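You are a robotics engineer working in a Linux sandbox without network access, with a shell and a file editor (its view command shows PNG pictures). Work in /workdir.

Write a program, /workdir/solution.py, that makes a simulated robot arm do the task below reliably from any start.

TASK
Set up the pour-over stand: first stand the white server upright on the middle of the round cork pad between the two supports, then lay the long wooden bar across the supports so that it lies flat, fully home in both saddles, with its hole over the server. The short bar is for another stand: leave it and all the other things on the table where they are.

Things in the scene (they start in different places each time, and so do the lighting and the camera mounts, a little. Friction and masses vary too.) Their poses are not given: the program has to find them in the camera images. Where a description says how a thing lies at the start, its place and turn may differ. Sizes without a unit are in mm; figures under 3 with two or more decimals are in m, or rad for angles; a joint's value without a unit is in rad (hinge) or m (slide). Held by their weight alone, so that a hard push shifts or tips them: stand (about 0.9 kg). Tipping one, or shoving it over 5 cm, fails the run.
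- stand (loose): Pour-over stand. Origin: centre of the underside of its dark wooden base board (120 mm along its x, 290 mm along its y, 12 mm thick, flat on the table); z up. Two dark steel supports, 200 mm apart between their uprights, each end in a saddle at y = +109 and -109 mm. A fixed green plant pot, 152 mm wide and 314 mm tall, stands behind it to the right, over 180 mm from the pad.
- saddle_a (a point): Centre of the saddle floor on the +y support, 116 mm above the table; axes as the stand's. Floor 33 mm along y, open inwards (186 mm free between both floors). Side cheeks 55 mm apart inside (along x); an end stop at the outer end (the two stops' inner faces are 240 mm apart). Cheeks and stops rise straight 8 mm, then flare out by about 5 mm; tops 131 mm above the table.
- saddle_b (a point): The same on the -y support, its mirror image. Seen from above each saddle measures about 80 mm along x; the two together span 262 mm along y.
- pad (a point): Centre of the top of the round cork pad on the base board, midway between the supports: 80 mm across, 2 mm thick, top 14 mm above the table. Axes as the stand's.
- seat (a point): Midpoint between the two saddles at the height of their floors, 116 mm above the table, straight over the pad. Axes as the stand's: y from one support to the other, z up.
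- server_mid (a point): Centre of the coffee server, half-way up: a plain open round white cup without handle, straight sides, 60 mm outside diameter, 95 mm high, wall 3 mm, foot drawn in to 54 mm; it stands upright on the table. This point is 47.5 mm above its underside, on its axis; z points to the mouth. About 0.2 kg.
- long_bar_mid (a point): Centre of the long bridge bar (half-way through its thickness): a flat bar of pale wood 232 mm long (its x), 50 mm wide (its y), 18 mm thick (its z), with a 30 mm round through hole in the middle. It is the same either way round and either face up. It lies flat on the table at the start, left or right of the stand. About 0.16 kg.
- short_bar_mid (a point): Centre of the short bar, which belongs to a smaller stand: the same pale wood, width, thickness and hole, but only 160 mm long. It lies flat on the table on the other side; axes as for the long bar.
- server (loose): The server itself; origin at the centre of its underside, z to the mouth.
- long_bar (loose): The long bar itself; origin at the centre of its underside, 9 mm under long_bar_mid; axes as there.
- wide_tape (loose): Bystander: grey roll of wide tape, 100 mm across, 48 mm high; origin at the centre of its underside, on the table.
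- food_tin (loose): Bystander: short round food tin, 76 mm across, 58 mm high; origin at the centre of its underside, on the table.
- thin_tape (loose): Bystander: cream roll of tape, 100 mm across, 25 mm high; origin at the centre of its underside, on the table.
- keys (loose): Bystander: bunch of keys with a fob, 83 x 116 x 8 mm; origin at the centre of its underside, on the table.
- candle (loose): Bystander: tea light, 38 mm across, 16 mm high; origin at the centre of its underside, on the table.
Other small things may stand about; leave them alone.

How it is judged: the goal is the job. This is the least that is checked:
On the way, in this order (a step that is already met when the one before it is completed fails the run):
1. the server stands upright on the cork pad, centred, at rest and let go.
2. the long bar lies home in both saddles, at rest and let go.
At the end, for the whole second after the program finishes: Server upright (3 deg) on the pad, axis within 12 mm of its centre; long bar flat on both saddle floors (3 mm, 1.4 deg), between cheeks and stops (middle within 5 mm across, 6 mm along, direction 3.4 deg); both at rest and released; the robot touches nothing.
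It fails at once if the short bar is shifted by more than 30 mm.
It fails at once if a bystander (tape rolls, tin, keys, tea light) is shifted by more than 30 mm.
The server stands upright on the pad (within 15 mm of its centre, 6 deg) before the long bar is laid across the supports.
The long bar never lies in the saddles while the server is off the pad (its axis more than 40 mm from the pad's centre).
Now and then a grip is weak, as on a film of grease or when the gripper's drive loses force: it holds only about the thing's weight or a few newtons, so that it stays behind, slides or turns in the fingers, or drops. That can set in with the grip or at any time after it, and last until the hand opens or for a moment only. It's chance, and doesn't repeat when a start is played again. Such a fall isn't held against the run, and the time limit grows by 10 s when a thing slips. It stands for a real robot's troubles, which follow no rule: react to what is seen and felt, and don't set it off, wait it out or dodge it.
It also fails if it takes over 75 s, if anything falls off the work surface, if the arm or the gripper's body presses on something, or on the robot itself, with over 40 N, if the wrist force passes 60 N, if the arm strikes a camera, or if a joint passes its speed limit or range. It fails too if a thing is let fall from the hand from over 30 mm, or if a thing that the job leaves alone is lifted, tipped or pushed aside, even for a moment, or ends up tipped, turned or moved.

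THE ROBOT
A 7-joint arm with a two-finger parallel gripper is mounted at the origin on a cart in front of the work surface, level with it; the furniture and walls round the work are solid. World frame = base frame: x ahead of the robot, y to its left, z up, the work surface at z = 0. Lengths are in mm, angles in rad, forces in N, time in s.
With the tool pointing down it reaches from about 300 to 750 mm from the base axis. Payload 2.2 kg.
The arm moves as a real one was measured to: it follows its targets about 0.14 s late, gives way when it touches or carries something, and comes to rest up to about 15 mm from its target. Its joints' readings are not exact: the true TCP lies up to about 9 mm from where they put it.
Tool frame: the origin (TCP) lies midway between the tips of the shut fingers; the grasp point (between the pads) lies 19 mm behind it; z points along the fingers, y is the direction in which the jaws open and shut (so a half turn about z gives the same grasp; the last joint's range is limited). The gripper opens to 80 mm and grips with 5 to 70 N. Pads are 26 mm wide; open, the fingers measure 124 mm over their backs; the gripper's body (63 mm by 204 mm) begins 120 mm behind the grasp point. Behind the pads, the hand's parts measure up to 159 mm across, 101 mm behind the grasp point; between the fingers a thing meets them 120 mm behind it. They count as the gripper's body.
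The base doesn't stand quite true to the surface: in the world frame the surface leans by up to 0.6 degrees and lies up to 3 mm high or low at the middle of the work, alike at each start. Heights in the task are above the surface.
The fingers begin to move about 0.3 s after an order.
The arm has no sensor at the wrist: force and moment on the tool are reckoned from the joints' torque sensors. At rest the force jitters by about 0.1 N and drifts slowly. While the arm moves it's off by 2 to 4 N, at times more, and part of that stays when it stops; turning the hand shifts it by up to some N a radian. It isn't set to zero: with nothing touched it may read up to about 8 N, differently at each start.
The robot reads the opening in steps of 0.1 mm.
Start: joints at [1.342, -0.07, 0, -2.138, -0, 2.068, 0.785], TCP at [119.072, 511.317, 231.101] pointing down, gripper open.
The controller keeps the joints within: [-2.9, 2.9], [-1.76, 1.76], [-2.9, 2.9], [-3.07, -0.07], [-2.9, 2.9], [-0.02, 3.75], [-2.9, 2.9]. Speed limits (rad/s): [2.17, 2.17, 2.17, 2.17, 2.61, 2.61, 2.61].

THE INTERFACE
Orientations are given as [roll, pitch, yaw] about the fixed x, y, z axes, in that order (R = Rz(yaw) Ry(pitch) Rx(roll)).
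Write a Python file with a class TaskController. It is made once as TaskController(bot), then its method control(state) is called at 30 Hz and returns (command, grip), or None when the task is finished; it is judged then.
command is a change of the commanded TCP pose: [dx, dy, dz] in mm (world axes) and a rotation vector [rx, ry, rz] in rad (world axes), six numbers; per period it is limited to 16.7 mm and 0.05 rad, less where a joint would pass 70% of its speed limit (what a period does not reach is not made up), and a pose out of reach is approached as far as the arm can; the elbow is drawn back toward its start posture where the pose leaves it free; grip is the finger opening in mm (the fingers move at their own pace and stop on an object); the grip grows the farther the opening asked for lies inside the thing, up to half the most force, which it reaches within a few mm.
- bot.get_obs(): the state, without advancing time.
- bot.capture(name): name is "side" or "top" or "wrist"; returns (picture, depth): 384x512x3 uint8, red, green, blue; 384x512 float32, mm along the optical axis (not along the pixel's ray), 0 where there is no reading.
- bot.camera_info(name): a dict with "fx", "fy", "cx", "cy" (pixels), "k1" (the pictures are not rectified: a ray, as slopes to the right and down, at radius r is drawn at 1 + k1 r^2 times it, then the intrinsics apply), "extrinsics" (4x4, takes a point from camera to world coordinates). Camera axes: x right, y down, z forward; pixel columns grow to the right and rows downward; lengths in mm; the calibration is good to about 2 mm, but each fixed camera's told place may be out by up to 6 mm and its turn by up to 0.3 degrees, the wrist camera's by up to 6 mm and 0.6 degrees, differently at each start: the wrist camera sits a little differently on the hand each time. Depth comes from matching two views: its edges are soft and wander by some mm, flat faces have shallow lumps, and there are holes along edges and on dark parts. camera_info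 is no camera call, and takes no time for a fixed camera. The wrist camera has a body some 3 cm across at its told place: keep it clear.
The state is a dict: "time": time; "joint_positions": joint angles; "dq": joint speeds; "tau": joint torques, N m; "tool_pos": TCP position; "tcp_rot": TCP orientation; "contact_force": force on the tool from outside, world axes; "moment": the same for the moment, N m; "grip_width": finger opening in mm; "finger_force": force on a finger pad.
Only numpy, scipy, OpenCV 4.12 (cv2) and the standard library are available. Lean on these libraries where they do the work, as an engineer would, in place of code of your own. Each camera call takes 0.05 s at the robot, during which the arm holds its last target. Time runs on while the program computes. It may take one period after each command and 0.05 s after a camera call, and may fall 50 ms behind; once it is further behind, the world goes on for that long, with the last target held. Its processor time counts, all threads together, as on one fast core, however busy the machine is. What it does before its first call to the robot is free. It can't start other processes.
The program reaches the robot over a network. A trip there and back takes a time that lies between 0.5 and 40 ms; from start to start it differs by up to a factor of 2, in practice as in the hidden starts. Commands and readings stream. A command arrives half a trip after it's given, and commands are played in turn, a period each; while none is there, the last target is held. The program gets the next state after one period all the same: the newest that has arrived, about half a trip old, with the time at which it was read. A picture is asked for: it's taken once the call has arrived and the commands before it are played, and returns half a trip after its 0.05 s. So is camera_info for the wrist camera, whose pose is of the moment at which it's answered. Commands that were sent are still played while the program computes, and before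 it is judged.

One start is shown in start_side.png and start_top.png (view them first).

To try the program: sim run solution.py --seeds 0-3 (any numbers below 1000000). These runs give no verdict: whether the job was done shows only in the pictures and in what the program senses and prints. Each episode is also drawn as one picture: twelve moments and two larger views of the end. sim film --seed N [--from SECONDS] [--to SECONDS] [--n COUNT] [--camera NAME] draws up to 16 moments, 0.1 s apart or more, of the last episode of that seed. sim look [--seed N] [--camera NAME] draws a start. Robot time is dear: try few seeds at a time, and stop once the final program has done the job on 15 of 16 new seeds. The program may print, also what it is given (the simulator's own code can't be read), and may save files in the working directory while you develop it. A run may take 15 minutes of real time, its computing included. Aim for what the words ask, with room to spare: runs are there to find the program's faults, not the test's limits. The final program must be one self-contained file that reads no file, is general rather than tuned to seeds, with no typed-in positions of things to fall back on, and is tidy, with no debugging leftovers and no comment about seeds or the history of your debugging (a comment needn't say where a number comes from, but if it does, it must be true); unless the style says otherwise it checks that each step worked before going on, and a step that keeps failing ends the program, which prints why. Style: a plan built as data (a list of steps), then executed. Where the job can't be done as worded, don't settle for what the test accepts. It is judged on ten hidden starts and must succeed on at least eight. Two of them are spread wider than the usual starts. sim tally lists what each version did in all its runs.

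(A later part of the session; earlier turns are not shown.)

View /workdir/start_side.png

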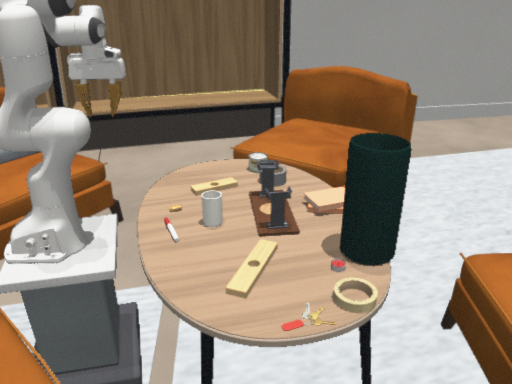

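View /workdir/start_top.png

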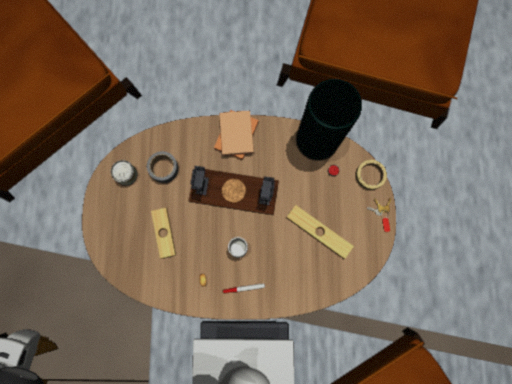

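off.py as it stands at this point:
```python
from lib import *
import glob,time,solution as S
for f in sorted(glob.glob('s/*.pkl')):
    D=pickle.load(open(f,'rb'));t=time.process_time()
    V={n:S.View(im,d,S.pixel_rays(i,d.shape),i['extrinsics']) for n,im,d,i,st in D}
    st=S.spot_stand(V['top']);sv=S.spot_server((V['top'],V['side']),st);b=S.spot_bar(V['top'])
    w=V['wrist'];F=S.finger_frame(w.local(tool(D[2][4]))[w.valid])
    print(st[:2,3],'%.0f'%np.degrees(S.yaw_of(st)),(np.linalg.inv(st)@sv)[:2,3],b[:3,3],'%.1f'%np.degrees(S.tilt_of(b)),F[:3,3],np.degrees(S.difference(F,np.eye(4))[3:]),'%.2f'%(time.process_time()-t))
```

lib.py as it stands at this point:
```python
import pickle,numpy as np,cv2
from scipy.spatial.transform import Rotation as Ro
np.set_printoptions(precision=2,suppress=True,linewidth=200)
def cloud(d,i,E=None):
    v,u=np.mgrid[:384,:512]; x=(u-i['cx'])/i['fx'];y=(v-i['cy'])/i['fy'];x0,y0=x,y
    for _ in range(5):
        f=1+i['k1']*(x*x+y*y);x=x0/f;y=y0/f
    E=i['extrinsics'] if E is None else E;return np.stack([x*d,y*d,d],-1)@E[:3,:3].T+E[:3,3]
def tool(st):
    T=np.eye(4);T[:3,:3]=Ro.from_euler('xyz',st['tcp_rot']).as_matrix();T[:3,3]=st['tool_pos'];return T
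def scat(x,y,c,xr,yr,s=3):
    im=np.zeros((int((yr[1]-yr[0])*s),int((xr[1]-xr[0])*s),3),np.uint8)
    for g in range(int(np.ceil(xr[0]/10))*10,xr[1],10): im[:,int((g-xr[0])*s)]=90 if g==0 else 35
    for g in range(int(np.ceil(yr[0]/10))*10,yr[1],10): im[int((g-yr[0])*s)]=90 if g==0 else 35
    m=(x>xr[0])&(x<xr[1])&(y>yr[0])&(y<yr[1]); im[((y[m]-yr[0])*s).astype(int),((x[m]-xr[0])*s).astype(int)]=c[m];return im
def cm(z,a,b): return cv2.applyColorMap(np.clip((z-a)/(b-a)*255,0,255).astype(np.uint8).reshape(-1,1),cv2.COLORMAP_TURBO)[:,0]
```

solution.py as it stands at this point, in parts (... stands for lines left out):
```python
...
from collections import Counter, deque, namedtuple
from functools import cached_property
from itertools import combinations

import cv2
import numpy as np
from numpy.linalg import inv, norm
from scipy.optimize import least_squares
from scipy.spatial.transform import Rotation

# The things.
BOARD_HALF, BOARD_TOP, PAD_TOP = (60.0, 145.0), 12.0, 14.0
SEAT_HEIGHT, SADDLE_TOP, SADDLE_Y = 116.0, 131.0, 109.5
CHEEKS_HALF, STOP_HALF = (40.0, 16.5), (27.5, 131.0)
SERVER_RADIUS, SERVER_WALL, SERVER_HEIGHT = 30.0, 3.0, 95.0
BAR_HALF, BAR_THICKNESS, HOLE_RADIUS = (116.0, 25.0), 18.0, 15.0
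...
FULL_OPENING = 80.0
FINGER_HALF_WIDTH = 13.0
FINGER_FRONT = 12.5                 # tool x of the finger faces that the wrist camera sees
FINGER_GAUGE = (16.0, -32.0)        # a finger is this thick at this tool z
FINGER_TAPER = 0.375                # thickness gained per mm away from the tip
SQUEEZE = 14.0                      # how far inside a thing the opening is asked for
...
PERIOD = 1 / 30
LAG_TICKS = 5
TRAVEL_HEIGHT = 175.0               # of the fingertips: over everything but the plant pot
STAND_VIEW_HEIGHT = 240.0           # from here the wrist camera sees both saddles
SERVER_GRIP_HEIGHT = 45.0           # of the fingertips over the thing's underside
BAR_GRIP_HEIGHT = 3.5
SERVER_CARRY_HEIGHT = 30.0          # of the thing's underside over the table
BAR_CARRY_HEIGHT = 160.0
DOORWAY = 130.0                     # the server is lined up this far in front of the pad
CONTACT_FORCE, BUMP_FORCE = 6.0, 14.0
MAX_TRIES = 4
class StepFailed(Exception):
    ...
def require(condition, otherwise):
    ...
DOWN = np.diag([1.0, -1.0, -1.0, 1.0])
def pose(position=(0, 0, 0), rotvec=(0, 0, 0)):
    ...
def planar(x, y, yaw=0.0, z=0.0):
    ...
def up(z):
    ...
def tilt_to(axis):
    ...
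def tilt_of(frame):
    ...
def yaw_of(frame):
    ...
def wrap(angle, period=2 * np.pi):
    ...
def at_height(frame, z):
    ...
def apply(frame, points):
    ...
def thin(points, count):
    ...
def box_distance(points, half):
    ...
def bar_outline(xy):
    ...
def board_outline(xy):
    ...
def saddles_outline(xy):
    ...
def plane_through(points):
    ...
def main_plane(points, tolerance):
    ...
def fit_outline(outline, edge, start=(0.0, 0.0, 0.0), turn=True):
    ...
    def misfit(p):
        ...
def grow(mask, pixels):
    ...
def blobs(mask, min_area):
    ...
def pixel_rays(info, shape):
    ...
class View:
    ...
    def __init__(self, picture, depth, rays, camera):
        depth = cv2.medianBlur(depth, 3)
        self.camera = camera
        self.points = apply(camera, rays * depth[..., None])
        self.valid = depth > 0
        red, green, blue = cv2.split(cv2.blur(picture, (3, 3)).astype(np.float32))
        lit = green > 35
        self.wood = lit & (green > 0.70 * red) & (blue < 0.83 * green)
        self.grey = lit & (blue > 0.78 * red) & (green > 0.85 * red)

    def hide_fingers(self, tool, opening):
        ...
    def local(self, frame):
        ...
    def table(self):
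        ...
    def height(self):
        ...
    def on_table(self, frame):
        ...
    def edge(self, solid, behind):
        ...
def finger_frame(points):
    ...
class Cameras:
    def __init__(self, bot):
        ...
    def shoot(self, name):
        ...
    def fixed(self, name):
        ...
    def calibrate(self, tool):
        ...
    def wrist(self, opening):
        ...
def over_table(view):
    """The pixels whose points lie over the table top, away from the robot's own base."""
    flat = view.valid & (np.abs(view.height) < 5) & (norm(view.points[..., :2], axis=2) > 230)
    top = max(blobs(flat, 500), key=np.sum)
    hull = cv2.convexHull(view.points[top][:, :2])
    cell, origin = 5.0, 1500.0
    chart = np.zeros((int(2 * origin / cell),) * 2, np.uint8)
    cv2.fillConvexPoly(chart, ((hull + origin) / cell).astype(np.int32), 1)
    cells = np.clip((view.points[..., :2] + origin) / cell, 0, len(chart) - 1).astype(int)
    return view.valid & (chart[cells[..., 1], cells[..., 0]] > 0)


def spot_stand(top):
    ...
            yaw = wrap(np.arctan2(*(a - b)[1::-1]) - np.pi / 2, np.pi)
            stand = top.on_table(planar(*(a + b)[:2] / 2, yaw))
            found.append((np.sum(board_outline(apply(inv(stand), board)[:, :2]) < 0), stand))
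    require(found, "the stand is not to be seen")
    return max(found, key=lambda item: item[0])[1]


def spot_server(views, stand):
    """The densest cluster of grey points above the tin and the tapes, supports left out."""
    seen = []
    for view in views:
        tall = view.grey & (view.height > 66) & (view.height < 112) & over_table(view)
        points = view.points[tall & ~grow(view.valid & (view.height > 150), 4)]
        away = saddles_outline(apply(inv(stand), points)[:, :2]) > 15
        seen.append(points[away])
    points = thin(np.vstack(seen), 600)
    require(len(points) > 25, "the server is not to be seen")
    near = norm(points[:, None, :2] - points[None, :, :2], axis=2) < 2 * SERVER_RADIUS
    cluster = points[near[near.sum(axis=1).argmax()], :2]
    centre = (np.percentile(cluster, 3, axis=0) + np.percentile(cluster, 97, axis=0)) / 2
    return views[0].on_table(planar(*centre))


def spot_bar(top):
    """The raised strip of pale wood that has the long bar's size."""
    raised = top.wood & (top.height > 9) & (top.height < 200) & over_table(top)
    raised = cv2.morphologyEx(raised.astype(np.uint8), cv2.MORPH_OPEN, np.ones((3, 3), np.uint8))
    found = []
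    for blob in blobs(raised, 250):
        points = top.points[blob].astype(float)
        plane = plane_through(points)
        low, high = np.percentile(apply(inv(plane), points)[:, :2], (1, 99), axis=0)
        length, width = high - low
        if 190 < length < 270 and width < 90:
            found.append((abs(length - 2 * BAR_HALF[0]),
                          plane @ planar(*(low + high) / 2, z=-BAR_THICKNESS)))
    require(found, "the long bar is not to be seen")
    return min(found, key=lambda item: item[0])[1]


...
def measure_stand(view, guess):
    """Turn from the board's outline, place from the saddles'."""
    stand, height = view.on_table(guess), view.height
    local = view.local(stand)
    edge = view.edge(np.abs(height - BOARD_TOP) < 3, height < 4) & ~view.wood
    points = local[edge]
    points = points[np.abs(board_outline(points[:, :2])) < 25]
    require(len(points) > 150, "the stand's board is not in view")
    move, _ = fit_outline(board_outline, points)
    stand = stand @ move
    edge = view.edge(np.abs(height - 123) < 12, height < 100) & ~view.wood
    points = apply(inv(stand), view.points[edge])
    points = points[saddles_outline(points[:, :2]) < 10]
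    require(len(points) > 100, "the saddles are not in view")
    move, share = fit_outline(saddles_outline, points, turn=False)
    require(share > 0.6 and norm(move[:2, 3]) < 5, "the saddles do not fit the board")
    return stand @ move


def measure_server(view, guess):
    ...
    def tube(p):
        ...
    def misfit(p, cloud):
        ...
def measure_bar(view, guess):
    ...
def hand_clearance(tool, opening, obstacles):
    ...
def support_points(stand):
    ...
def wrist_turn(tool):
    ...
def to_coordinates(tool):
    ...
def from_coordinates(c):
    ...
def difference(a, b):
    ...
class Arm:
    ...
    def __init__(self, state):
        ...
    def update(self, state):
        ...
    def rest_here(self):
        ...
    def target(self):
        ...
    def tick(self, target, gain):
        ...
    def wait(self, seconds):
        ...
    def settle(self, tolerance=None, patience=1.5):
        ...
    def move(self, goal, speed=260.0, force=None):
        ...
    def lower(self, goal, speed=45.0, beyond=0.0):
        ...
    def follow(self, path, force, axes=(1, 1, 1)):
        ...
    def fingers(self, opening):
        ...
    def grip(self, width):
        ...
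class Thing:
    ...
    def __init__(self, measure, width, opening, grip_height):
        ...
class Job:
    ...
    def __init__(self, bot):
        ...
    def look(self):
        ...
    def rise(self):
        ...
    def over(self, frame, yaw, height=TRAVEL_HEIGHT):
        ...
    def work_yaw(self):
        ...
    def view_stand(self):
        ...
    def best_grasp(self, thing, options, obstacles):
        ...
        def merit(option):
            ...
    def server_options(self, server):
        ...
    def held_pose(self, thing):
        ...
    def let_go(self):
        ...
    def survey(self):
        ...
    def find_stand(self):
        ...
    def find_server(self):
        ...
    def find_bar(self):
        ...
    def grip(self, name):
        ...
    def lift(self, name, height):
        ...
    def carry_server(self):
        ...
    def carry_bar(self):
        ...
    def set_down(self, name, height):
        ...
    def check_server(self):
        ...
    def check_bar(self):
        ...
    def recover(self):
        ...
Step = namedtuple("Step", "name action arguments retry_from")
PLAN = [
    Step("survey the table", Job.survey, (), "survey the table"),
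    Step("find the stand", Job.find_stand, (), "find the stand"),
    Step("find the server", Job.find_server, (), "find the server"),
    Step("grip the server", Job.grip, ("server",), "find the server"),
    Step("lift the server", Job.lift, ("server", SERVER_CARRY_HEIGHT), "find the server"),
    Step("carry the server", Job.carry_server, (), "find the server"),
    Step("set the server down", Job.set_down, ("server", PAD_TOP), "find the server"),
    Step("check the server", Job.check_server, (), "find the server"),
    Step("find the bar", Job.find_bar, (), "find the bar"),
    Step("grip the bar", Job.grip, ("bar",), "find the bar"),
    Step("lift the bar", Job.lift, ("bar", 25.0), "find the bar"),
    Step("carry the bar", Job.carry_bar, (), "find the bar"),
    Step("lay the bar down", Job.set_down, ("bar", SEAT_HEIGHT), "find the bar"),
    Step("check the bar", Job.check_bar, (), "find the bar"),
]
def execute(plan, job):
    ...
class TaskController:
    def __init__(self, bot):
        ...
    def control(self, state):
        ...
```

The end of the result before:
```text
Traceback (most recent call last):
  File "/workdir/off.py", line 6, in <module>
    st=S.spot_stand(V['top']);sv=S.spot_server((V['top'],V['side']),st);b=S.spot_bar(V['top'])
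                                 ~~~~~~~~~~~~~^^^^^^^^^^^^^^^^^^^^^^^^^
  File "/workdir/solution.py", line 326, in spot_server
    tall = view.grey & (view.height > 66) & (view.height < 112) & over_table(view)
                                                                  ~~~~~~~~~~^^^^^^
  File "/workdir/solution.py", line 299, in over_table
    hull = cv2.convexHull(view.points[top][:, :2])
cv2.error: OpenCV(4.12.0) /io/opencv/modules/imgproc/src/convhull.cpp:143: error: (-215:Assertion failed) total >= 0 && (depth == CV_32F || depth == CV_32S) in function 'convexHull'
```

```bash
cd /workdir; sed -i 's/cv2.convexHull(view.points\[top\]\[:, :2\])/cv2.convexHull(thin(view.points[top][:, :2], 8000).astype(np.float32))/' solution.py; python3 off.py; python3 - <<'E'
from lib import *
import solution as S
D=pickle.load(open(sorted(__import__('glob').glob('s/*.pkl'))[0],'rb'));n,im,d,i,st=D[0];print(d.dtype,S.pixel_rays(i,d.shape).dtype)
E
```

```text
[611.29  95.54] 15 [  69.15 -429.24] [424.42 382.22  -2.71] 0.9 [-2.94 -1.96  2.97] [ 0.01  0.   -0.19] 0.20
[595.32  74.51] -14 [ 278.13 -311.52] [ 414.42 -203.69    1.66] 0.1 [-4.86  3.3   3.09] [-0.44  0.    0.22] 0.12
[610.01  81.59] 3 [ 164.82 -388.06] [ 412.72 -269.84   -1.48] 2.7 [-0.1   2.07  0.62] [ 0.28  0.   -0.05] 0.14
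[604.06  76.61] -17 [ 276.91 -302.41] [ 421.95 -335.35   -1.88] 0.7 [-3.66  3.66  0.46] [ 0.41  0.   -0.15] 0.11
[634.92  79.21] -14 [ 242.53 -333.96] [416.55 385.49 -10.29] 0.5 [0.64 2.17 7.34] [ 0.04  0.   -0.32] 0.11
float32 float32
Traceback (most recent call last):
  File "/workdir/off.py", line 6, in <module>
    st=S.spot_stand(V['top']);sv=S.spot_server((V['top'],V['side']),st);b=S.spot_bar(V['top'])
                                                                          ~~~~~~~~~~^^^^^^^^^^
  File "/workdir/solution.py", line 351, in spot_bar
    require(found, "the long bar is not to be seen")
    ~~~~~~~^^^^^^^^^^^^^^^^^^^^^^^^^^^^^^^^^^^^^^^^^
  File "/workdir/solution.py", line 54, in require
    raise StepFailed(otherwise)
solution.StepFailed: the long bar is not to be seen
```

```bash
cd /workdir; sed -i 's/self.grey = lit & (blue > 0.78 \* red) & (green > 0.85 \* red)/self.grey = lit \& (blue > 0.78 * red) \& (np.abs(green - red) < 0.15 * green)/' solution.py; python3 - <<'E'
from lib import *
import solution as S,glob
r=[]
for k in (0,5,11):
  D=pickle.load(open(sorted(glob.glob('s/*.pkl'))[k],'rb'));row=[]
  for n,im,d,i,st in D[:2]:
    v=S.View(im,d,S.pixel_rays(i,d.shape),i['extrinsics']);o=im[...,::-1].copy();t=S.over_table(v)
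    o[~t]//=2;o[t&v.wood&(v.height>9)]=(0,255,0);o[t&v.grey&(v.height>66)]=(255,0,255);row.append(o);print(v.table[2])
  r.append(np.vstack(row))
cv2.imwrite('m.png',np.hstack(r))
E
```

View /workdir/m.png

```text
[-0.    0.01  1.   -2.58]
[-0.    0.01  1.   -4.4 ]
[-0.    0.01  1.   -1.55]
[-0.    0.    1.    5.71]
[-0.    0.    1.   -0.28]
[0.   0.01 1.   5.4 ]
```

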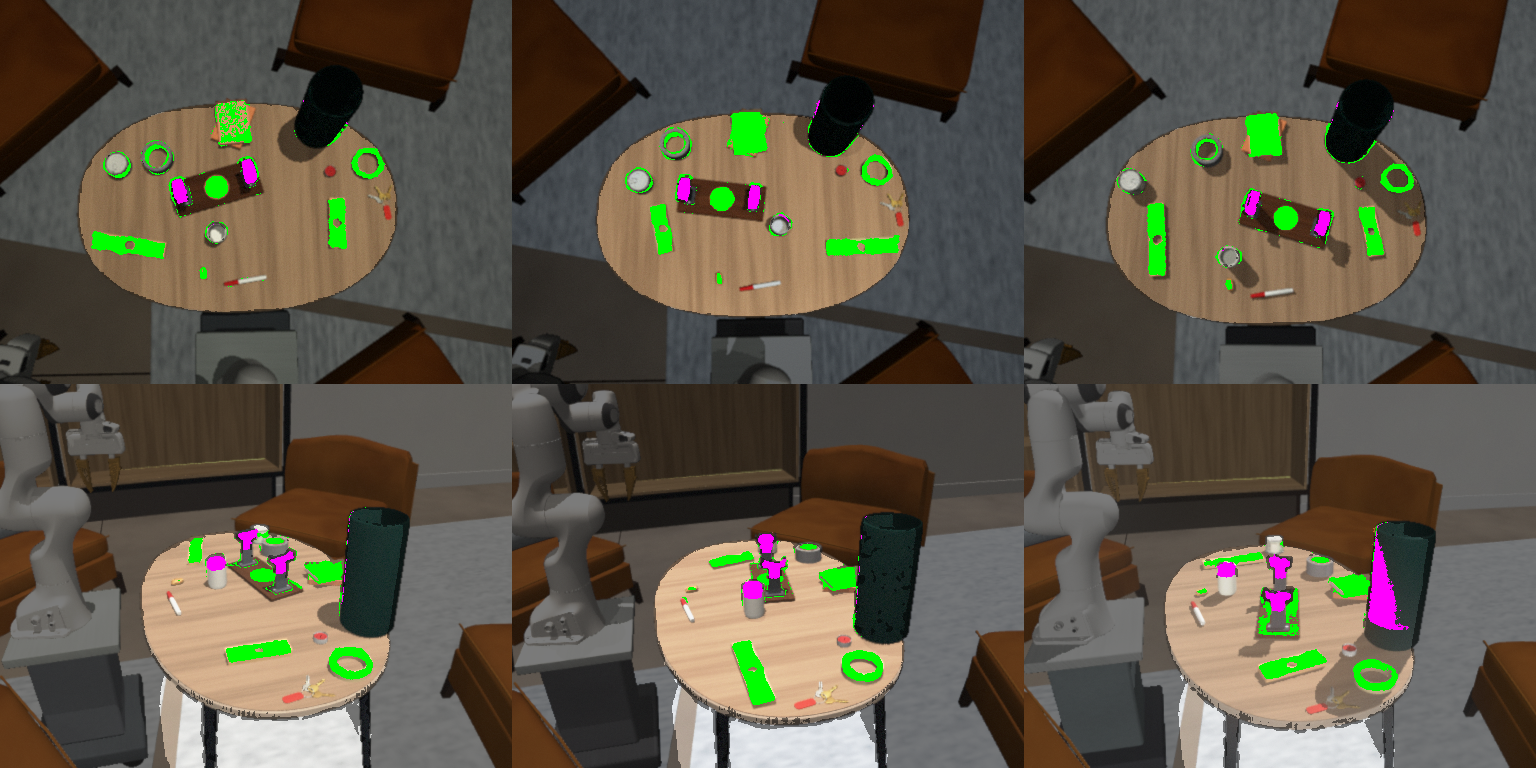

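```bash
cd /workdir; python3 - <<'E'
import re
s=open('solution.py').read()
a=s.index('def spot_server');b=s.index('def spot_bar')
s=s[:a]+'''def spot_server(views, stand):
    """The densest cluster of grey points above the tin and the tapes, but for supports and pot."""
    seen, taller = [], [support_points(stand)]
    for view in views:
        here = over_table(view)
        seen.append(view.points[here & view.grey & (view.height > 66) & (view.height < 112)])
        taller.append(thin(view.points[here & (view.height > 150)], 2000))
    points = np.vstack(seen)[:, :2]
    points = thin(points[KDTree(np.vstack(taller)[:, :2]).query(points)[0] > 20], 600)
    require(len(points) > 25, "the server is not to be seen")
    near = norm(points[:, None] - points[None], axis=2) < 2 * SERVER_RADIUS
    centre = np.percentile(points[near[near.sum(axis=1).argmax()]], (3, 97), axis=0).mean(axis=0)
    return views[0].on_table(planar(*centre))


'''+s[b:]
s=s.replace("from scipy.spatial.transform","from scipy.spatial import KDTree\nfrom scipy.spatial.transform")
s=s.replace("edge = view.edge(np.abs(height - BOARD_TOP) < 3, height < 4) & ~view.wood","edge = view.edge(np.abs(height - BOARD_TOP) < 3, height < 4) & ~grow(height > 16, 4)")
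s=s.replace("edge = view.edge(np.abs(height - 123) < 12, height < 100) & ~view.wood","edge = view.edge(np.abs(height - 123) < 12, height < 100)")
open('solution.py','w').write(s)
from lib import *
import solution as S,glob
n,im,d,i,st=pickle.load(open(sorted(glob.glob('s/*.pkl'))[5],'rb'))[0]
top=S.View(im,d,S.pixel_rays(i,d.shape),i['extrinsics'])
raised = top.wood & (top.height > 9) & (top.height < 200) & S.over_table(top)
raised = cv2.morphologyEx(raised.astype(np.uint8), cv2.MORPH_OPEN, np.ones((3, 3), np.uint8))
for blob in S.blobs(raised,250):
    p=top.points[blob].astype(float);pl=S.plane_through(p);print(pl[:3,3],np.percentile(S.apply(S.inv(pl),p),(1,99),axis=0).ravel())
E
```

```text
[818.89  29.6   30.04] [-73.6  -55.6  -21.67  67.3   58.26   8.48]
[ 682.6  -401.66   10.82] [-54.79 -45.96  -7.57  46.11  52.76   6.53]
[597.18 121.86  10.87] [-37.59 -39.38  -3.87  38.43  37.35   3.63]
[500.95 321.34  14.5 ] [-79.11 -25.91  -6.21  79.17  26.69   5.04]
[ 430.93 -399.62   12.4 ] [-60.41 -26.22  -7.65  58.72  25.69   5.57]
[ 427.91 -271.13   13.63] [-50.85 -24.47  -7.96  60.35  26.41   4.41]
```

```bash
cd /workdir; python3 - <<'E'
s=open('solution.py').read()
s=s.replace('''    for blob in blobs(raised, 250):
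        points = top.points[blob].astype(float)''','''    for blob in blobs(grow(raised, 2), 400):
        points = top.points[blob & (raised > 0)].astype(float)''').replace("(top.height > 9) & (top.height < 200)","(top.height > 8) & (top.height < 200)")
open('solution.py','w').write(s)
E
python3 off.py
cat > devtail.py <<'E'

import pickle as _pk, time as _tm, os as _os
_Base = TaskController
class _Bot:
    def __init__(s, bot): s.b = bot; s.shots = []
    def get_obs(s): return s.b.get_obs()
    def capture(s, n):
        s.last = s.b.capture(n); return s.last
    def camera_info(s, n):
        i = s.b.camera_info(n); s.shots.append((n, s.last[0], s.last[1], i, s.b.get_obs())); return i
class TaskController(_Base):
    def __init__(s, bot):
        s.bot = _Bot(bot); s.log = []; super().__init__(s.bot); s.name = 'r/%d.pkl' % _tm.time_ns()
        global print
        import builtins
        print = lambda *a: builtins.print('%.1f' % (s.log[-1][0]['time'] if s.log else 0), *a)
        s.t = 0
    def control(s, st):
        s.log.append([st, s.job.arm.target, s.job.arm.opening])
        try:
            r = super().control(st)
        except Exception:
            import traceback; print(traceback.format_exc()); r = None
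        if r is None or (st['time'] > 72 and not s.t):
            s.t = 1; _pk.dump((s.log, s.bot.shots, s.job.cameras.mount, s.job.cameras.true_mount), open(s.name, 'wb')); print(s.name)
        return r
E
mkdir -p r; cat solution.py devtail.py > dev.py; sim run dev.py --seeds 1
```

```text
[611.29  95.54] 15 [-146.24   29.98] [424.15 382.03  -3.01] 1.0 [-2.94 -1.96  2.97] [ 0.01  0.   -0.19] 0.18
[595.32  74.51] -14 [-134.3  -123.58] [ 414.23 -204.37    1.43] 0.4 [-4.86  3.3   3.09] [-0.44  0.    0.22] 0.09
[610.01  81.59] 3 [-137.18   -6.5 ] [ 412.81 -270.53   -1.72] 2.1 [-0.1   2.07  0.62] [ 0.28  0.   -0.05] 0.09
[604.06  76.61] -17 [-149.52   68.06] [ 421.44 -335.16   -2.18] 0.9 [-3.66  3.66  0.46] [ 0.41  0.   -0.15] 0.09
[634.92  79.21] -14 [-153.37 -218.52] [416.35 386.18 -10.57] 0.4 [0.64 2.17 7.34] [ 0.04  0.   -0.32] 0.09
[597.71 123.84] -8 [ -73.24 -205.72] [ 430.63 -338.97   -5.43] 0.7 [3.62 3.74 6.55] [-0.15  0.    0.29] 0.09
[621.65  78.14] -3 [-159.73   62.96] [ 471.44 -298.7    -2.86] 2.1 [-0.59  3.61 -1.35] [ 0.27  0.   -0.13] 0.10
[642.25  57.28] -9 [-225.27   68.33] [487.99 429.75  -1.52] 0.6 [-0.43  0.7   2.01] [-0.25 -0.   -0.36] 0.09
[581.4   25.67] 10 [-140.14   31.3 ] [ 416.28 -294.86   -0.05] 0.2 [-1.95  0.34  1.84] [-0.4   0.    0.27] 0.09
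[634.08 -12.01] 9 [-138.93  188.07] [ 397.41 -232.3    -9.22] 1.1 [-0.66  4.77  1.24] [-0.22  0.    0.01] 0.09
[618.6  -71.01] -14 [-184.55  -56.11] [486.01 392.94  -4.23] 0.7 [-3.91 -1.8   6.6 ] [ 0.17  0.   -0.11] 0.09
[544.01 -45.19] -15 [-170.02  146.68] [469.72 372.63  -3.13] 0.4 [-5.04  4.28  5.1 ] [-0.55  0.    0.02] 0.09
[661.63  72.41] -11 [ -76.34 -223.27] [499.79 363.67  -8.06] 1.1 [1.37 1.5  0.23] [ 0.16 -0.    0.17] 0.09
[612.45  16.5 ] 13 [-142.18  -24.27] [430.68 221.56  -0.78] 1.0 [-3.37  3.26  2.83] [ 0.24 -0.    0.05] 0.09
[611.81  13.73] -9 [-134.01   15.84] [508.39 308.58  -0.27] 0.3 [-0.9   5.37  0.14] [-0.31  0.    0.11] 0.09
[599.24 118.38] -16 [-107.71 -213.44] [468.84 230.77  -1.28] 0.6 [ 0.61 -3.25 -0.94] [ 0.03 -0.    0.05] 0.09
[ 636.64 -107.18] -5 [-194.89 -117.6 ] [427.01 321.56  -3.33] 1.1 [-3.65  1.27  0.27] [-0.18  0.    0.1 ] 0.09
[574.8  -94.81] -4 [-147.18    9.66] [502.49 340.14  -5.62] 2.0 [ 3.1   1.36 -1.15] [-0.28  0.    0.31] 0.09
[657.21  66.82] -14 [-181.52  -13.64] [480.11 356.14 -11.  ] 0.9 [-3.73  3.12 -1.41] [-0.11  0.    0.3 ] 0.09
[614.94 -78.49] -15 [-161.9    71.85] [396.56 228.92  -6.03] 0.4 [-1.93 -0.78  2.24] [-0.15  0.    0.44] 0.09
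[606.19  35.07] 1 [-126.07  -55.04] [ 416.42 -260.68    4.43] 1.6 [-0.12  2.32  0.6 ] [ 0.1   0.   -0.09] 0.09
[662.71 125.25] -14 [-166.03 -130.55] [ 432.35 -294.69   -1.54] 2.2 [1.43 2.63 0.39] [-0.38 -0.   -0.09] 0.09
[598.53 -87.78] 6 [-130.89  241.27] [408.04 362.85  -0.55] 1.2 [-2.55  2.97  3.82] [-0.07 -0.   -0.29] 0.09
[616.77 -70.35] -14 [-148.78   97.08] [488.97 215.97  -2.16] 0.5 [-1.8   2.94 -1.54] [-0.27  0.    0.19] 0.09
seed 1: ran (44.79 s, 0.19 s of it while the program computed)
  peaks (forces smoothed over 0.04 s; joint_speed as a share of its limit): {'wrist_N': 6.25, 'joint_speed': 0.65}
  printed:
    10.0 lift server [ 1.5 -0.3  1.3] [-0.23 -0.07  0.  ]
    12.5 set server [ 1.7 -0.2  1.3] [-0.16 -0.26  0.  ]
    14.9 touch True [-0.4  1.8  1. ]
    17.1 server [-2.  -1.8 -0.9] 0.62
    24.3 lift bar [1.  0.2 0.7] [ 0.2  -0.1   0.08]
    27.4 set bar [1.4 0.2 0.7] [ 0.16 -0.13  0.05]
    30.1 touch True [0.2 1.8 8. ]
    32.1 bar [-1.5  3.5  4.3] [ 9.24  0.   -0.15]
    32.1 Could not check the bar: the bar is not home in both saddles.
    37.7 lift bar [1.3 0.  0.6] [ 0.05 -0.04  0.11]
    38.9 set bar [1.3 0.2 0.6] [-0.07 -0.04  0.07]
    41.3 touch True [0.6 2.4 7.9]
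    43.3 bar [-1.8  1.1  0.1] [-0.04  0.01 -0.08]
    43.3 The stand is set up.
    43.3 r/1799219360907605502.pkl
seed 1 drawn, picture: /workdir/pics/film_26_1.png
1 run
```

```bash
cd /workdir; cat > tr.py <<'E'
from lib import *
import sys,glob,solution as S
f=sorted(glob.glob('r/*.pkl'))[int(sys.argv[1])] if len(sys.argv[1])<5 else sys.argv[1]
log,shots,m,tm=pickle.load(open(f,'rb'))
a,b,k=map(float,sys.argv[2:5])
np.set_printoptions(precision=1)
for st,T,g in [l for l in log if a<=l[0]['time']<=b][::int(k)]:
    d=S.difference(tool(st),T);print('%.2f'%st['time'],T[:3,3],d[:3],np.degrees(d[3:]),'F',st['contact_force'],'%.1f %.1f'%(st['grip_width'],st['finger_force']))
E
python3 tr.py -1 6 15.5 4; python3 tr.py -1 26.5 31 2
```

View /workdir/pics/film_26_1.png

```text
6.00 [464.3  79.3 113.5] [ 6.8  0.6 -1.9] [-0.1 -0.2  0. ] F [-0.5  1.  -0.4] 80.0 0.0
6.13 [464.3  79.3 113.5] [ 5.4  0.5 -2.1] [-0.1  0.   0. ] F [ 0.9  1.3 -1.4] 80.0 0.0
6.27 [464.3  79.3 113.5] [ 4.3  0.5 -1.6] [-0.1  0.2  0. ] F [-0.2  1.6 -1.2] 80.0 0.0
6.40 [464.3  79.3 113.5] [ 3.9  0.5 -0. ] [-0.1  0.2  0. ] F [-0.6  1.2 -0.6] 80.0 0.0
6.53 [464.3  79.3 113.5] [3.7 0.6 1.6] [-0.   0.1  0. ] F [ 2.8  0.9 -1.2] 80.0 0.0
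6.67 [464.3  79.3 113.5] [2.2 0.4 1.9] [-0.   0.1 -0. ] F [2.9 1.9 0.2] 80.0 0.0
6.80 [464.3  79.3 113.5] [-0.1  0.1  1.4] [-0.   0.2 -0. ] F [ 3.4  1.1 -0.4] 80.0 0.0
6.93 [464.4  79.3 110.5] [-1.4 -0.   3.9] [-0.   0.3 -0. ] F [ 4.   1.9 -0.5] 80.0 0.0
7.07 [464.4  79.4 102.9] [-2.8 -0.1 10.1] [ 0.   0.4 -0. ] F [ 3.7 -0.6 -0. ] 80.0 0.0
7.20 [464.4  79.4  90.8] [-3.9  0.1 18.5] [0.2 0.1 0. ] F [ 1.9 -0.4  0.3] 80.0 0.0
7.33 [464.4  79.5  81. ] [-5.6  0.1 20.3] [ 0.3 -0.3  0. ] F [1.4 0.9 1. ] 80.0 0.0
7.47 [464.4  79.5  73. ] [-6.1 -0.1 16.8] [ 0.3 -0.4  0.1] F [ 0.5  0.8 -0.9] 80.0 0.0
7.60 [464.4  79.5  66.4] [-5.2 -0.3 11. ] [ 0.2 -0.2  0. ] F [ 2.3  1.4 -1.1] 80.0 0.0
7.73 [464.4  79.6  61.1] [-4.7 -0.6  5.3] [ 0.  -0.1  0. ] F [3.  1.  0.4] 80.0 0.0
7.87 [464.4  79.6  56.8] [-4.6 -0.8  1.7] [-0.   0.1  0. ] F [ 2.8  0.4 -1.1] 80.0 0.0
8.00 [464.4  79.6  53.3] [-4.3 -0.8  0.7] [-0.   0.1  0. ] F [ 3.6 -0.4  0.6] 80.0 0.0
8.13 [464.4  79.6  50.4] [-3.4 -0.7  1.3] [-0.  0.  0.] F [2.6 1.  1.2] 80.0 0.0
8.27 [464.4  79.6  48.5] [-2.1 -0.4  1.9] [-0. -0.  0.] F [0.9 1.2 0.3] 80.0 0.0
8.40 [464.4  79.6  48.5] [-1.1 -0.2  0.6] [-0. -0.  0.] F [1.3 0.6 0.4] 80.0 0.0
8.53 [464.4  79.6  48.5] [-0.4 -0.1 -0.1] [-0.  0.  0.] F [0.7 0.8 0.3] 80.0 0.0
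8.67 [464.4  79.6  48.5] [-0.  -0.  -0.2] [-0.  0. -0.] F [0.7 0.7 0.5] 80.0 0.0
8.80 [464.4  79.6  48.5] [ 0.1  0.  -0.2] [ 0.  0. -0.] F [0.7 1.1 0.4] 80.0 0.0
8.93 [464.4  79.6  48.5] [ 0.1  0.1 -0.2] [ 0.  0. -0.] F [0.5 0.9 0.5] 79.3 0.0
9.07 [464.4  79.6  48.5] [ 0.1  0.1 -0.2] [ 0.  0. -0.] F [0.7 0.9 0.4] 68.4 0.0
9.20 [464.4  79.6  48.5] [ 0.2  0.2 -0.2] [ 0.  0. -0.] F [0.3 0.3 2.2] 58.2 35.0
9.33 [464.6  79.8  48.9] [ 0.   0.  -0.6] [ 0.  0. -0.] F [0.4 0.9 1.7] 58.2 35.0
9.47 [464.6  79.8  61.5] [  0.2   0.  -13.1] [ 0. -0. -0.] F [ 1.1  0.5 -2.1] 58.2 35.0
9.60 [464.6  79.8  74.1] [  1.7   0.4 -23.7] [ 0.   0.1 -0. ] F [ 1.7  1.7 -2.9] 58.2 35.0
9.73 [464.6  79.8  74.8] [  4.5   1.1 -17.4] [ 0.   0.2 -0. ] F [ 1.6  1.3 -1.7] 58.2 35.0
9.87 [464.6  79.8  74.8] [  6.3   1.5 -11.7] [ 0.1  0.1 -0. ] F [ 1.   0.1 -3.9] 58.2 35.0
10.00 [464.6  79.8  74.8] [  6.4   1.6 -10.1] [ 0.2  0.  -0. ] F [ 0.6 -0.  -4.6] 58.2 35.0
10.20 [469.   75.8  75.6] [  1.7   5.5 -10.9] [ 0.3  0.1 -0. ] F [ 1.9  0.2 -4.3] 58.2 35.0
10.33 [481.6  64.4  77.9] [ -9.4  14.4 -12. ] [ 0.6  0.3 -0.2] F [ 0.8  1.5 -4. ] 58.2 35.0
10.47 [486.   60.4  78.7] [-7.1 11.1 -7.3] [ 0.8  0.2 -0.3] F [ 2.8  2.4 -2.9] 58.2 35.0
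10.60 [486.   60.4  78.7] [-0.6  4.3 -2.2] [ 0.8 -0.  -0.5] F [ 3.7  1.1 -4.1] 58.2 35.0
10.73 [486.   60.4  78.7] [ 1.   2.6 -0.9] [ 0.8 -0.1 -0.5] F [ 2.3  0.3 -3.3] 58.2 35.0
10.93 [489.2  60.8  78.7] [-2.5  2.1 -1. ] [ 0.8 -0.  -0.5] F [ 2.8  0.6 -3.4] 58.2 35.0
11.07 [502.6  62.9  78.7] [-14.8  -0.    0.1] [ 0.8 -0.1 -0.4] F [ 2.5  1.1 -4.2] 58.2 35.0
11.20 [524.4  66.1  78.8] [-28.9  -2.7   4.9] [ 0.6 -0.3 -0.2] F [-0.6 -0.8 -2.8] 58.2 35.0
11.33 [550.7  70.1  79. ] [-37.3  -4.3   9.6] [ 0.5 -0.6  0. ] F [ 1.1  0.7 -1.3] 58.2 35.0
11.47 [577.   74.1  79.1] [-37.3  -4.6  10.8] [ 0.3 -0.6  0.1] F [ 2.4  0.3 -2.1] 58.2 35.0
11.60 [598.8  77.3  79.2] [-29.6  -3.9   7.3] [ 0.1 -0.4  0.2] F [ 0.8  1.  -3.7] 58.2 35.0
11.73 [612.2  79.4  79.3] [-16.1  -2.6   0.9] [-0.2 -0.1  0.3] F [ 3.6  1.5 -4.3] 58.2 35.0
11.87 [615.4  79.8  79.3] [-0.2 -0.8 -5.7] [-0.4  0.1  0.4] F [ 2.8 -0.1 -3.7] 58.2 35.0
12.00 [615.4  79.8  79.3] [ 8.7 -0.  -9.6] [-0.4  0.3  0.4] F [ 2.6  0.3 -3.4] 58.2 35.0
12.13 [615.4  79.8  79.3] [ 10.5  -0.  -10.1] [-0.4  0.4  0.4] F [ 1.9 -0.2 -2.2] 58.2 35.0
12.27 [615.4  79.8  79.3] [10.8  0.1 -9.4] [-0.4  0.4  0.4] F [ 1.8  0.4 -2.2] 58.2 35.0
12.47 [615.4  79.8  79.3] [10.9  0.3 -9.3] [-0.4  0.4  0.4] F [ 1.5  0.2 -1.4] 58.2 35.0
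12.67 [615.8  78.5  75. ] [10.5  1.7 -5. ] [-0.1  0.3  0.4] F [ 1.2  0.8 -0.8] 58.2 35.0
12.80 [615.9  78.3  74.3] [10.4  1.6 -4.3] [-0.1  0.3  0.3] F [ 0.6  0.7 -1.4] 58.2 35.0
12.93 [615.9  78.3  74.3] [10.4  1.1 -4.4] [-0.1  0.3  0.3] F [ 1.8  1.1 -1.8] 58.2 35.0
13.07 [615.9  78.3  74.3] [ 8.7  0.5 -5. ] [-0.1  0.5  0.2] F [ 2.3  0.9 -1.9] 58.2 35.0
13.20 [615.9  78.3  74.3] [ 4.6 -0.1 -4.3] [-0.1  0.6  0.2] F [ 0.8  0.8 -2.3] 58.2 35.0
13.33 [615.9  78.3  74.3] [ 0.8 -0.3 -1.7] [-0.   0.5  0.2] F [ 3.3  1.1 -2.9] 58.2 35.0
13.47 [615.9  78.3  74.3] [-1.6 -0.2  1.2] [0.1 0.3 0.3] F [ 3.1  1.9 -1.8] 58.2 35.0
13.60 [615.9  78.3  74.3] [-2.8 -0.1  2.7] [0.1 0.1 0.3] F [ 2.9  0.9 -2.9] 58.2 35.0
13.73 [615.9  78.3  74.3] [-3.   0.   2.3] [ 0.1 -0.   0.2] F [ 2.6  1.8 -3.7] 58.2 35.0
13.87 [615.9  78.3  74.3] [-3.1  0.   2.1] [ 0.1 -0.1  0.1] F [ 3.1  2.  -4.4] 58.2 35.0
14.00 [615.9  78.3  74.3] [-3.  -0.1  2.1] [ 0.1 -0.1  0. ] F [ 2.8  1.9 -4.4] 58.2 35.0
14.13 [615.9  78.3  74.3] [-3.  -0.2  2.1] [ 0.  -0.1 -0. ] F [ 2.6  2.  -4.1] 58.2 35.0
14.27 [615.9  78.3  73.2] [-3.  -0.2  3.2] [ 0.  -0.1 -0. ] F [ 2.9  2.1 -4. ] 58.2 35.0
14.40 [615.9  78.3  69.4] [-2.9 -0.2  6.7] [ 0.  -0.1 -0. ] F [ 1.8  1.8 -3.7] 58.2 35.0
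14.53 [615.9  78.3  66. ] [-2.5 -0.2  7.7] [ 0.  -0.1 -0. ] F [ 2.3  1.9 -3.2] 58.2 35.0
14.67 [615.9  78.3  63.3] [-2.2 -0.3  5.7] [-0.  -0.1 -0. ] F [ 1.7  1.3 -2.4] 58.2 35.0
14.80 [615.9  78.3  61.1] [-2.2 -0.4  2.7] [-0. -0. -0.] F [ 2.2  0.7 -2.3] 58.2 35.0
14.93 [614.1  77.4  63.1] [0.1 0.1 0.1] [ 0. -0. -0.] F [0.6 2.3 0.4] 58.2 35.0
15.07 [614.1  77.4  63.1] [0.2 0.1 0.1] [ 0. -0. -0.] F [0.8 1.9 0.2] 58.2 35.0
15.20 [614.1  77.4  63.1] [0.1 0.1 0.1] [ 0. -0. -0.] F [ 1.   1.4 -0. ] 59.1 9.3
15.33 [614.1  77.4  63.1] [0.7 0.1 0.2] [ 0.  -0.1 -0. ] F [ 1.2  1.6 -1.3] 69.9 0.0
15.47 [614.1  77.4  63.1] [0.8 0.4 0.3] [ 0.  -0.2 -0. ] F [ 1.7  1.  -0.8] 79.1 0.0
26.50 [595.9 111.6 166.9] [-19.7  24.3  -0.4] [ 0.2 -0.3 -2.4] F [ 2.4  0.4 -3.5] 47.7 35.0
26.57 [602.3 101.4 167.2] [-17.1  21.7  -0.4] [ 0.2 -0.2 -2.1] F [ 2.3  0.9 -2.3] 47.7 35.0
26.63 [607.5  93.1 167.4] [-14.1  18.5  -0.7] [ 0.1 -0.1 -1.8] F [ 1.1  0.6 -1.8] 47.7 35.0
26.70 [611.5  86.7 167.6] [-10.8  14.9  -1. ] [ 0.  -0.  -1.4] F [ 1.2  1.4 -1.5] 47.7 35.0
26.77 [614.2  82.4 167.7] [-7.2 10.9 -1.4] [-0.1  0.  -1. ] F [ 2.9 -0.  -0.9] 47.7 35.0
26.83 [615.6  80.3 167.7] [-3.4  6.5 -1.8] [-0.1  0.1 -0.6] F [ 2.2  1.2 -1.9] 47.7 35.0
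26.90 [615.7  80.  167.7] [ 0.2  2.  -2.1] [-0.2  0.1 -0.2] F [ 2.   0.6 -2.7] 47.7 35.0
26.97 [615.7  80.  167.7] [ 2.7 -0.7 -2.4] [-0.3  0.2 -0. ] F [ 1.5 -0.2 -4.1] 47.7 35.0
27.03 [615.7  80.  167.7] [ 4.  -1.4 -2.6] [-0.3  0.2  0.1] F [ 2.   1.7 -2.5] 47.7 35.0
27.10 [615.7  80.  167.7] [ 4.4 -0.7 -2.6] [-0.2  0.2  0.2] F [ 2.6  0.  -2.3] 47.7 35.0
27.17 [615.7  80.  167.7] [ 4.3  0.7 -2.5] [-0.2  0.2  0.3] F [ 1.2 -0.8 -2.4] 47.7 35.0
27.23 [615.7  80.  167.7] [ 4.2  2.1 -2.4] [-0.1  0.2  0.4] F [ 2.2  0.3 -3.5] 47.7 35.0
27.30 [615.7  80.  167.7] [ 4.2  3.1 -2.3] [-0.1  0.3  0.5] F [ 1.7  0.6 -4. ] 47.7 35.0
27.37 [615.7  80.  167.7] [ 4.1  3.6 -2.4] [-0.   0.3  0.5] F [ 1.7  0.9 -3.3] 47.7 35.0
27.43 [615.7  80.  167.7] [ 4.1  3.8 -2.4] [0.  0.3 0.5] F [ 1.7  1.2 -3.3] 47.7 35.0
27.57 [616.1  79.2 165.2] [3.8 4.3 0. ] [0.1 0.4 0.5] F [ 1.3  1.  -3.3] 47.7 35.0
27.63 [616.5  78.5 162.7] [3.4 4.8 2.4] [0.2 0.5 0.5] F [ 1.6  0.8 -3. ] 47.7 35.0
27.70 [616.5  78.5 162.7] [3.4 4.2 2.1] [0.2 0.5 0.5] F [ 2.5  0.9 -2. ] 47.7 35.0
27.77 [616.5  78.5 162.7] [3.4 3.5 1.7] [0.2 0.6 0.4] F [ 1.9  1.4 -1.6] 47.7 35.0
27.83 [616.5  78.5 162.7] [3.4 2.8 1.6] [0.3 0.6 0.3] F [ 2.2  1.4 -2. ] 47.7 35.0
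27.90 [616.5  78.5 162.7] [3.5 2.2 1.5] [0.3 0.6 0.3] F [ 2.8  2.1 -2.9] 47.7 35.0
27.97 [616.5  78.5 162.7] [3.4 1.7 1.3] [0.3 0.6 0.2] F [ 2.2  2.6 -2. ] 47.7 35.0
28.03 [616.5  78.5 162.7] [3.4 1.4 0.7] [0.4 0.6 0.2] F [ 2.9  1.5 -1.8] 47.7 35.0
28.10 [616.5  78.5 162.7] [ 3.5  1.3 -0.3] [0.4 0.5 0.2] F [ 3.3  1.2 -1.9] 47.7 35.0
28.17 [616.5  78.5 162.7] [ 3.4  1.4 -1.5] [0.4 0.4 0.2] F [ 3.4  0.7 -2.7] 47.7 35.0
28.23 [616.5  78.5 162.7] [ 3.3  1.5 -2.7] [0.4 0.3 0.2] F [ 3.9  0.3 -3.7] 47.7 35.0
28.30 [616.5  78.5 162.7] [ 3.1  1.8 -3.7] [0.5 0.3 0.2] F [ 3.4  0.9 -2.8] 47.7 35.0
28.37 [616.5  78.5 162.7] [ 2.9  1.9 -4.5] [0.5 0.3 0.2] F [ 3.9 -0.1 -2.1] 47.7 35.0
28.43 [616.5  78.5 162.7] [ 2.8  1.7 -4.8] [0.4 0.2 0.3] F [ 2.6 -0.9 -2.3] 47.7 35.0
28.50 [616.5  78.5 162.7] [ 2.6  1.4 -4.6] [0.3 0.2 0.4] F [ 2.9 -0.5 -2. ] 47.7 35.0
28.57 [616.5  78.5 162.7] [ 2.2  1.  -3.9] [0.2 0.2 0.5] F [ 2.4  0.1 -2.7] 47.7 35.0
28.63 [616.5  78.5 162.7] [ 1.9  0.7 -2.8] [0.2 0.1 0.5] F [ 2.1  0.6 -3.4] 47.7 35.0
28.70 [616.5  78.5 162.7] [ 1.6  0.3 -1.4] [ 0.1 -0.   0.4] F [ 2.5  1.2 -4.2] 47.7 35.0
28.77 [616.5  78.5 162.7] [ 1.2  0.1 -0.1] [ 0.1 -0.1  0.4] F [ 2.9  0.6 -3.5] 47.7 35.0
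28.83 [616.5  78.5 162.7] [ 0.7 -0.   0.9] [ 0.1 -0.2  0.3] F [ 2.2  1.1 -3.5] 47.7 35.0
28.90 [616.5  78.5 162.7] [ 0.2 -0.   1.6] [ 0.1 -0.2  0.2] F [ 2.7  2.1 -3.5] 47.7 35.0
28.97 [616.5  78.5 162.7] [-0.2 -0.   1.8] [ 0.  -0.2  0.1] F [ 3.   2.  -4.1] 47.7 35.0
29.03 [616.5  78.5 162.7] [-0.6  0.   1.7] [ 0.  -0.2  0.1] F [ 3.2  2.3 -3.1] 47.7 35.0
29.10 [616.5  78.5 162.7] [-0.9  0.1  1.3] [ 0.  -0.1  0. ] F [ 3.9  2.8 -3.6] 47.7 35.0
29.17 [616.5  78.5 162.2] [-1.2  0.1  1.5] [ 0.  -0.1 -0. ] F [ 3.8  3.2 -3.5] 47.7 35.0
29.23 [616.5  78.5 160.8] [-1.5  0.   2.7] [ 0.  -0.1 -0. ] F [ 3.6  2.3 -3.3] 47.7 35.0
29.30 [616.5  78.5 158.5] [-1.8 -0.   4.6] [ 0. -0. -0.] F [ 2.   2.6 -2.5] 47.7 35.0
29.37 [616.5  78.5 155.1] [-2.4 -0.1  7.3] [ 0.   0.1 -0. ] F [ 2.   1.7 -1.8] 47.7 35.0
29.43 [616.5  78.5 151.8] [-2.8 -0.2  9.3] [ 0.  0. -0.] F [ 2.1  0.8 -2. ] 47.7 35.0
29.50 [616.5  78.5 148.8] [-3.3 -0.3 10.5] [ 0.  0. -0.] F [ 2.6  1.9 -0.2] 47.7 35.0
29.57 [616.5  78.5 145.8] [-4.  -0.4 11.2] [ 0.1 -0.  -0. ] F [ 3.5  1.4 -0.8] 47.7 35.0
29.63 [616.5  78.5 142.8] [-4.6 -0.5 11.6] [ 0.1 -0.1 -0. ] F [ 2.3 -0.  -1. ] 47.7 35.0
29.70 [616.5  78.5 139.8] [-5.  -0.5 11.6] [ 0.1 -0.1 -0. ] F [ 1.8  0.2 -1.6] 47.7 35.0
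29.77 [616.5  78.5 137.2] [-5.  -0.5 10.8] [ 0.1 -0.1 -0. ] F [ 0.6  0.  -2.6] 47.7 35.0
29.83 [616.5  78.5 134.7] [-4.7 -0.5  9.5] [ 0.  -0.1 -0. ] F [ 2.2  0.6 -2. ] 47.7 35.0
29.90 [616.5  78.5 132.6] [-4.2 -0.4  7.9] [ 0.  -0.1 -0. ] F [ 2.8  1.4 -3.2] 47.7 35.0
29.97 [616.5  78.5 130.6] [-3.5 -0.4  6.2] [ 0. -0. -0.] F [ 1.5  1.7 -0.9] 47.7 35.0
30.03 [616.5  78.5 128.8] [-2.9 -0.3  4.5] [-0. -0. -0.] F [ 1.3 -0.2 -1.4] 47.7 35.0
30.10 [616.5  78.5 127.2] [-2.  -0.2  3.8] [-0.  -0.1  0. ] F [-1.   0.5 10.1] 47.7 35.0
30.17 [614.6  78.3 131.1] [0.1 0.  0. ] [ 0. -0. -0.] F [0.1 0.9 3.4] 47.7 35.0
30.23 [614.6  78.3 131.1] [0.1 0.  0. ] [ 0. -0. -0.] F [0.1 1.3 3.1] 47.7 35.0
30.30 [614.6  78.3 131.1] [0.1 0.  0. ] [ 0. -0. -0.] F [-0.1  1.3  3.2] 47.7 35.0
30.37 [614.6  78.3 131.1] [0.1 0.  0. ] [ 0. -0. -0.] F [-0.1  1.3  3.3] 47.7 35.0
30.43 [614.6  78.3 131.1] [0.1 0.  0. ] [ 0. -0. -0.] F [0.  1.4 3.3] 47.7 35.0
30.50 [614.6  78.3 131.1] [0.2 0.  0. ] [ 0. -0. -0.] F [1.1 2.  0.3] 50.5 0.0
30.57 [614.6  78.3 131.1] [0.3 0.  0.1] [ 0. -0. -0.] F [ 1.1  1.7 -0. ] 56.2 0.0
30.63 [614.6  78.3 131.1] [0.3 0.  0.1] [ 0.  -0.1 -0. ] F [ 0.9  1.5 -0.3] 62.5 0.0
30.70 [614.6  78.3 131.1] [0.4 0.  0.1] [ 0.  -0.1 -0. ] F [ 1.   1.9 -0.3] 68.0 0.0
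30.77 [614.6  78.3 131.1] [0.4 0.  0.1] [ 0.  -0.1 -0. ] F [ 1.   2.1 -0.4] 69.5 0.0
30.83 [614.6  78.3 131.1] [0.4 0.  0.1] [ 0.  -0.1 -0. ] F [ 1.2  1.9 -0.2] 69.9 0.0
30.90 [614.6  78.3 131.1] [0.4 0.  0. ] [ 0.  -0.1 -0. ] F [ 1.1  1.8 -0.4] 70.0 0.0
30.97 [614.6  78.3 133.6] [ 0.4 -0.  -2.5] [ 0.  -0.1 -0. ] F [ 1.2  1.8 -0.3] 70.0 0.0
```

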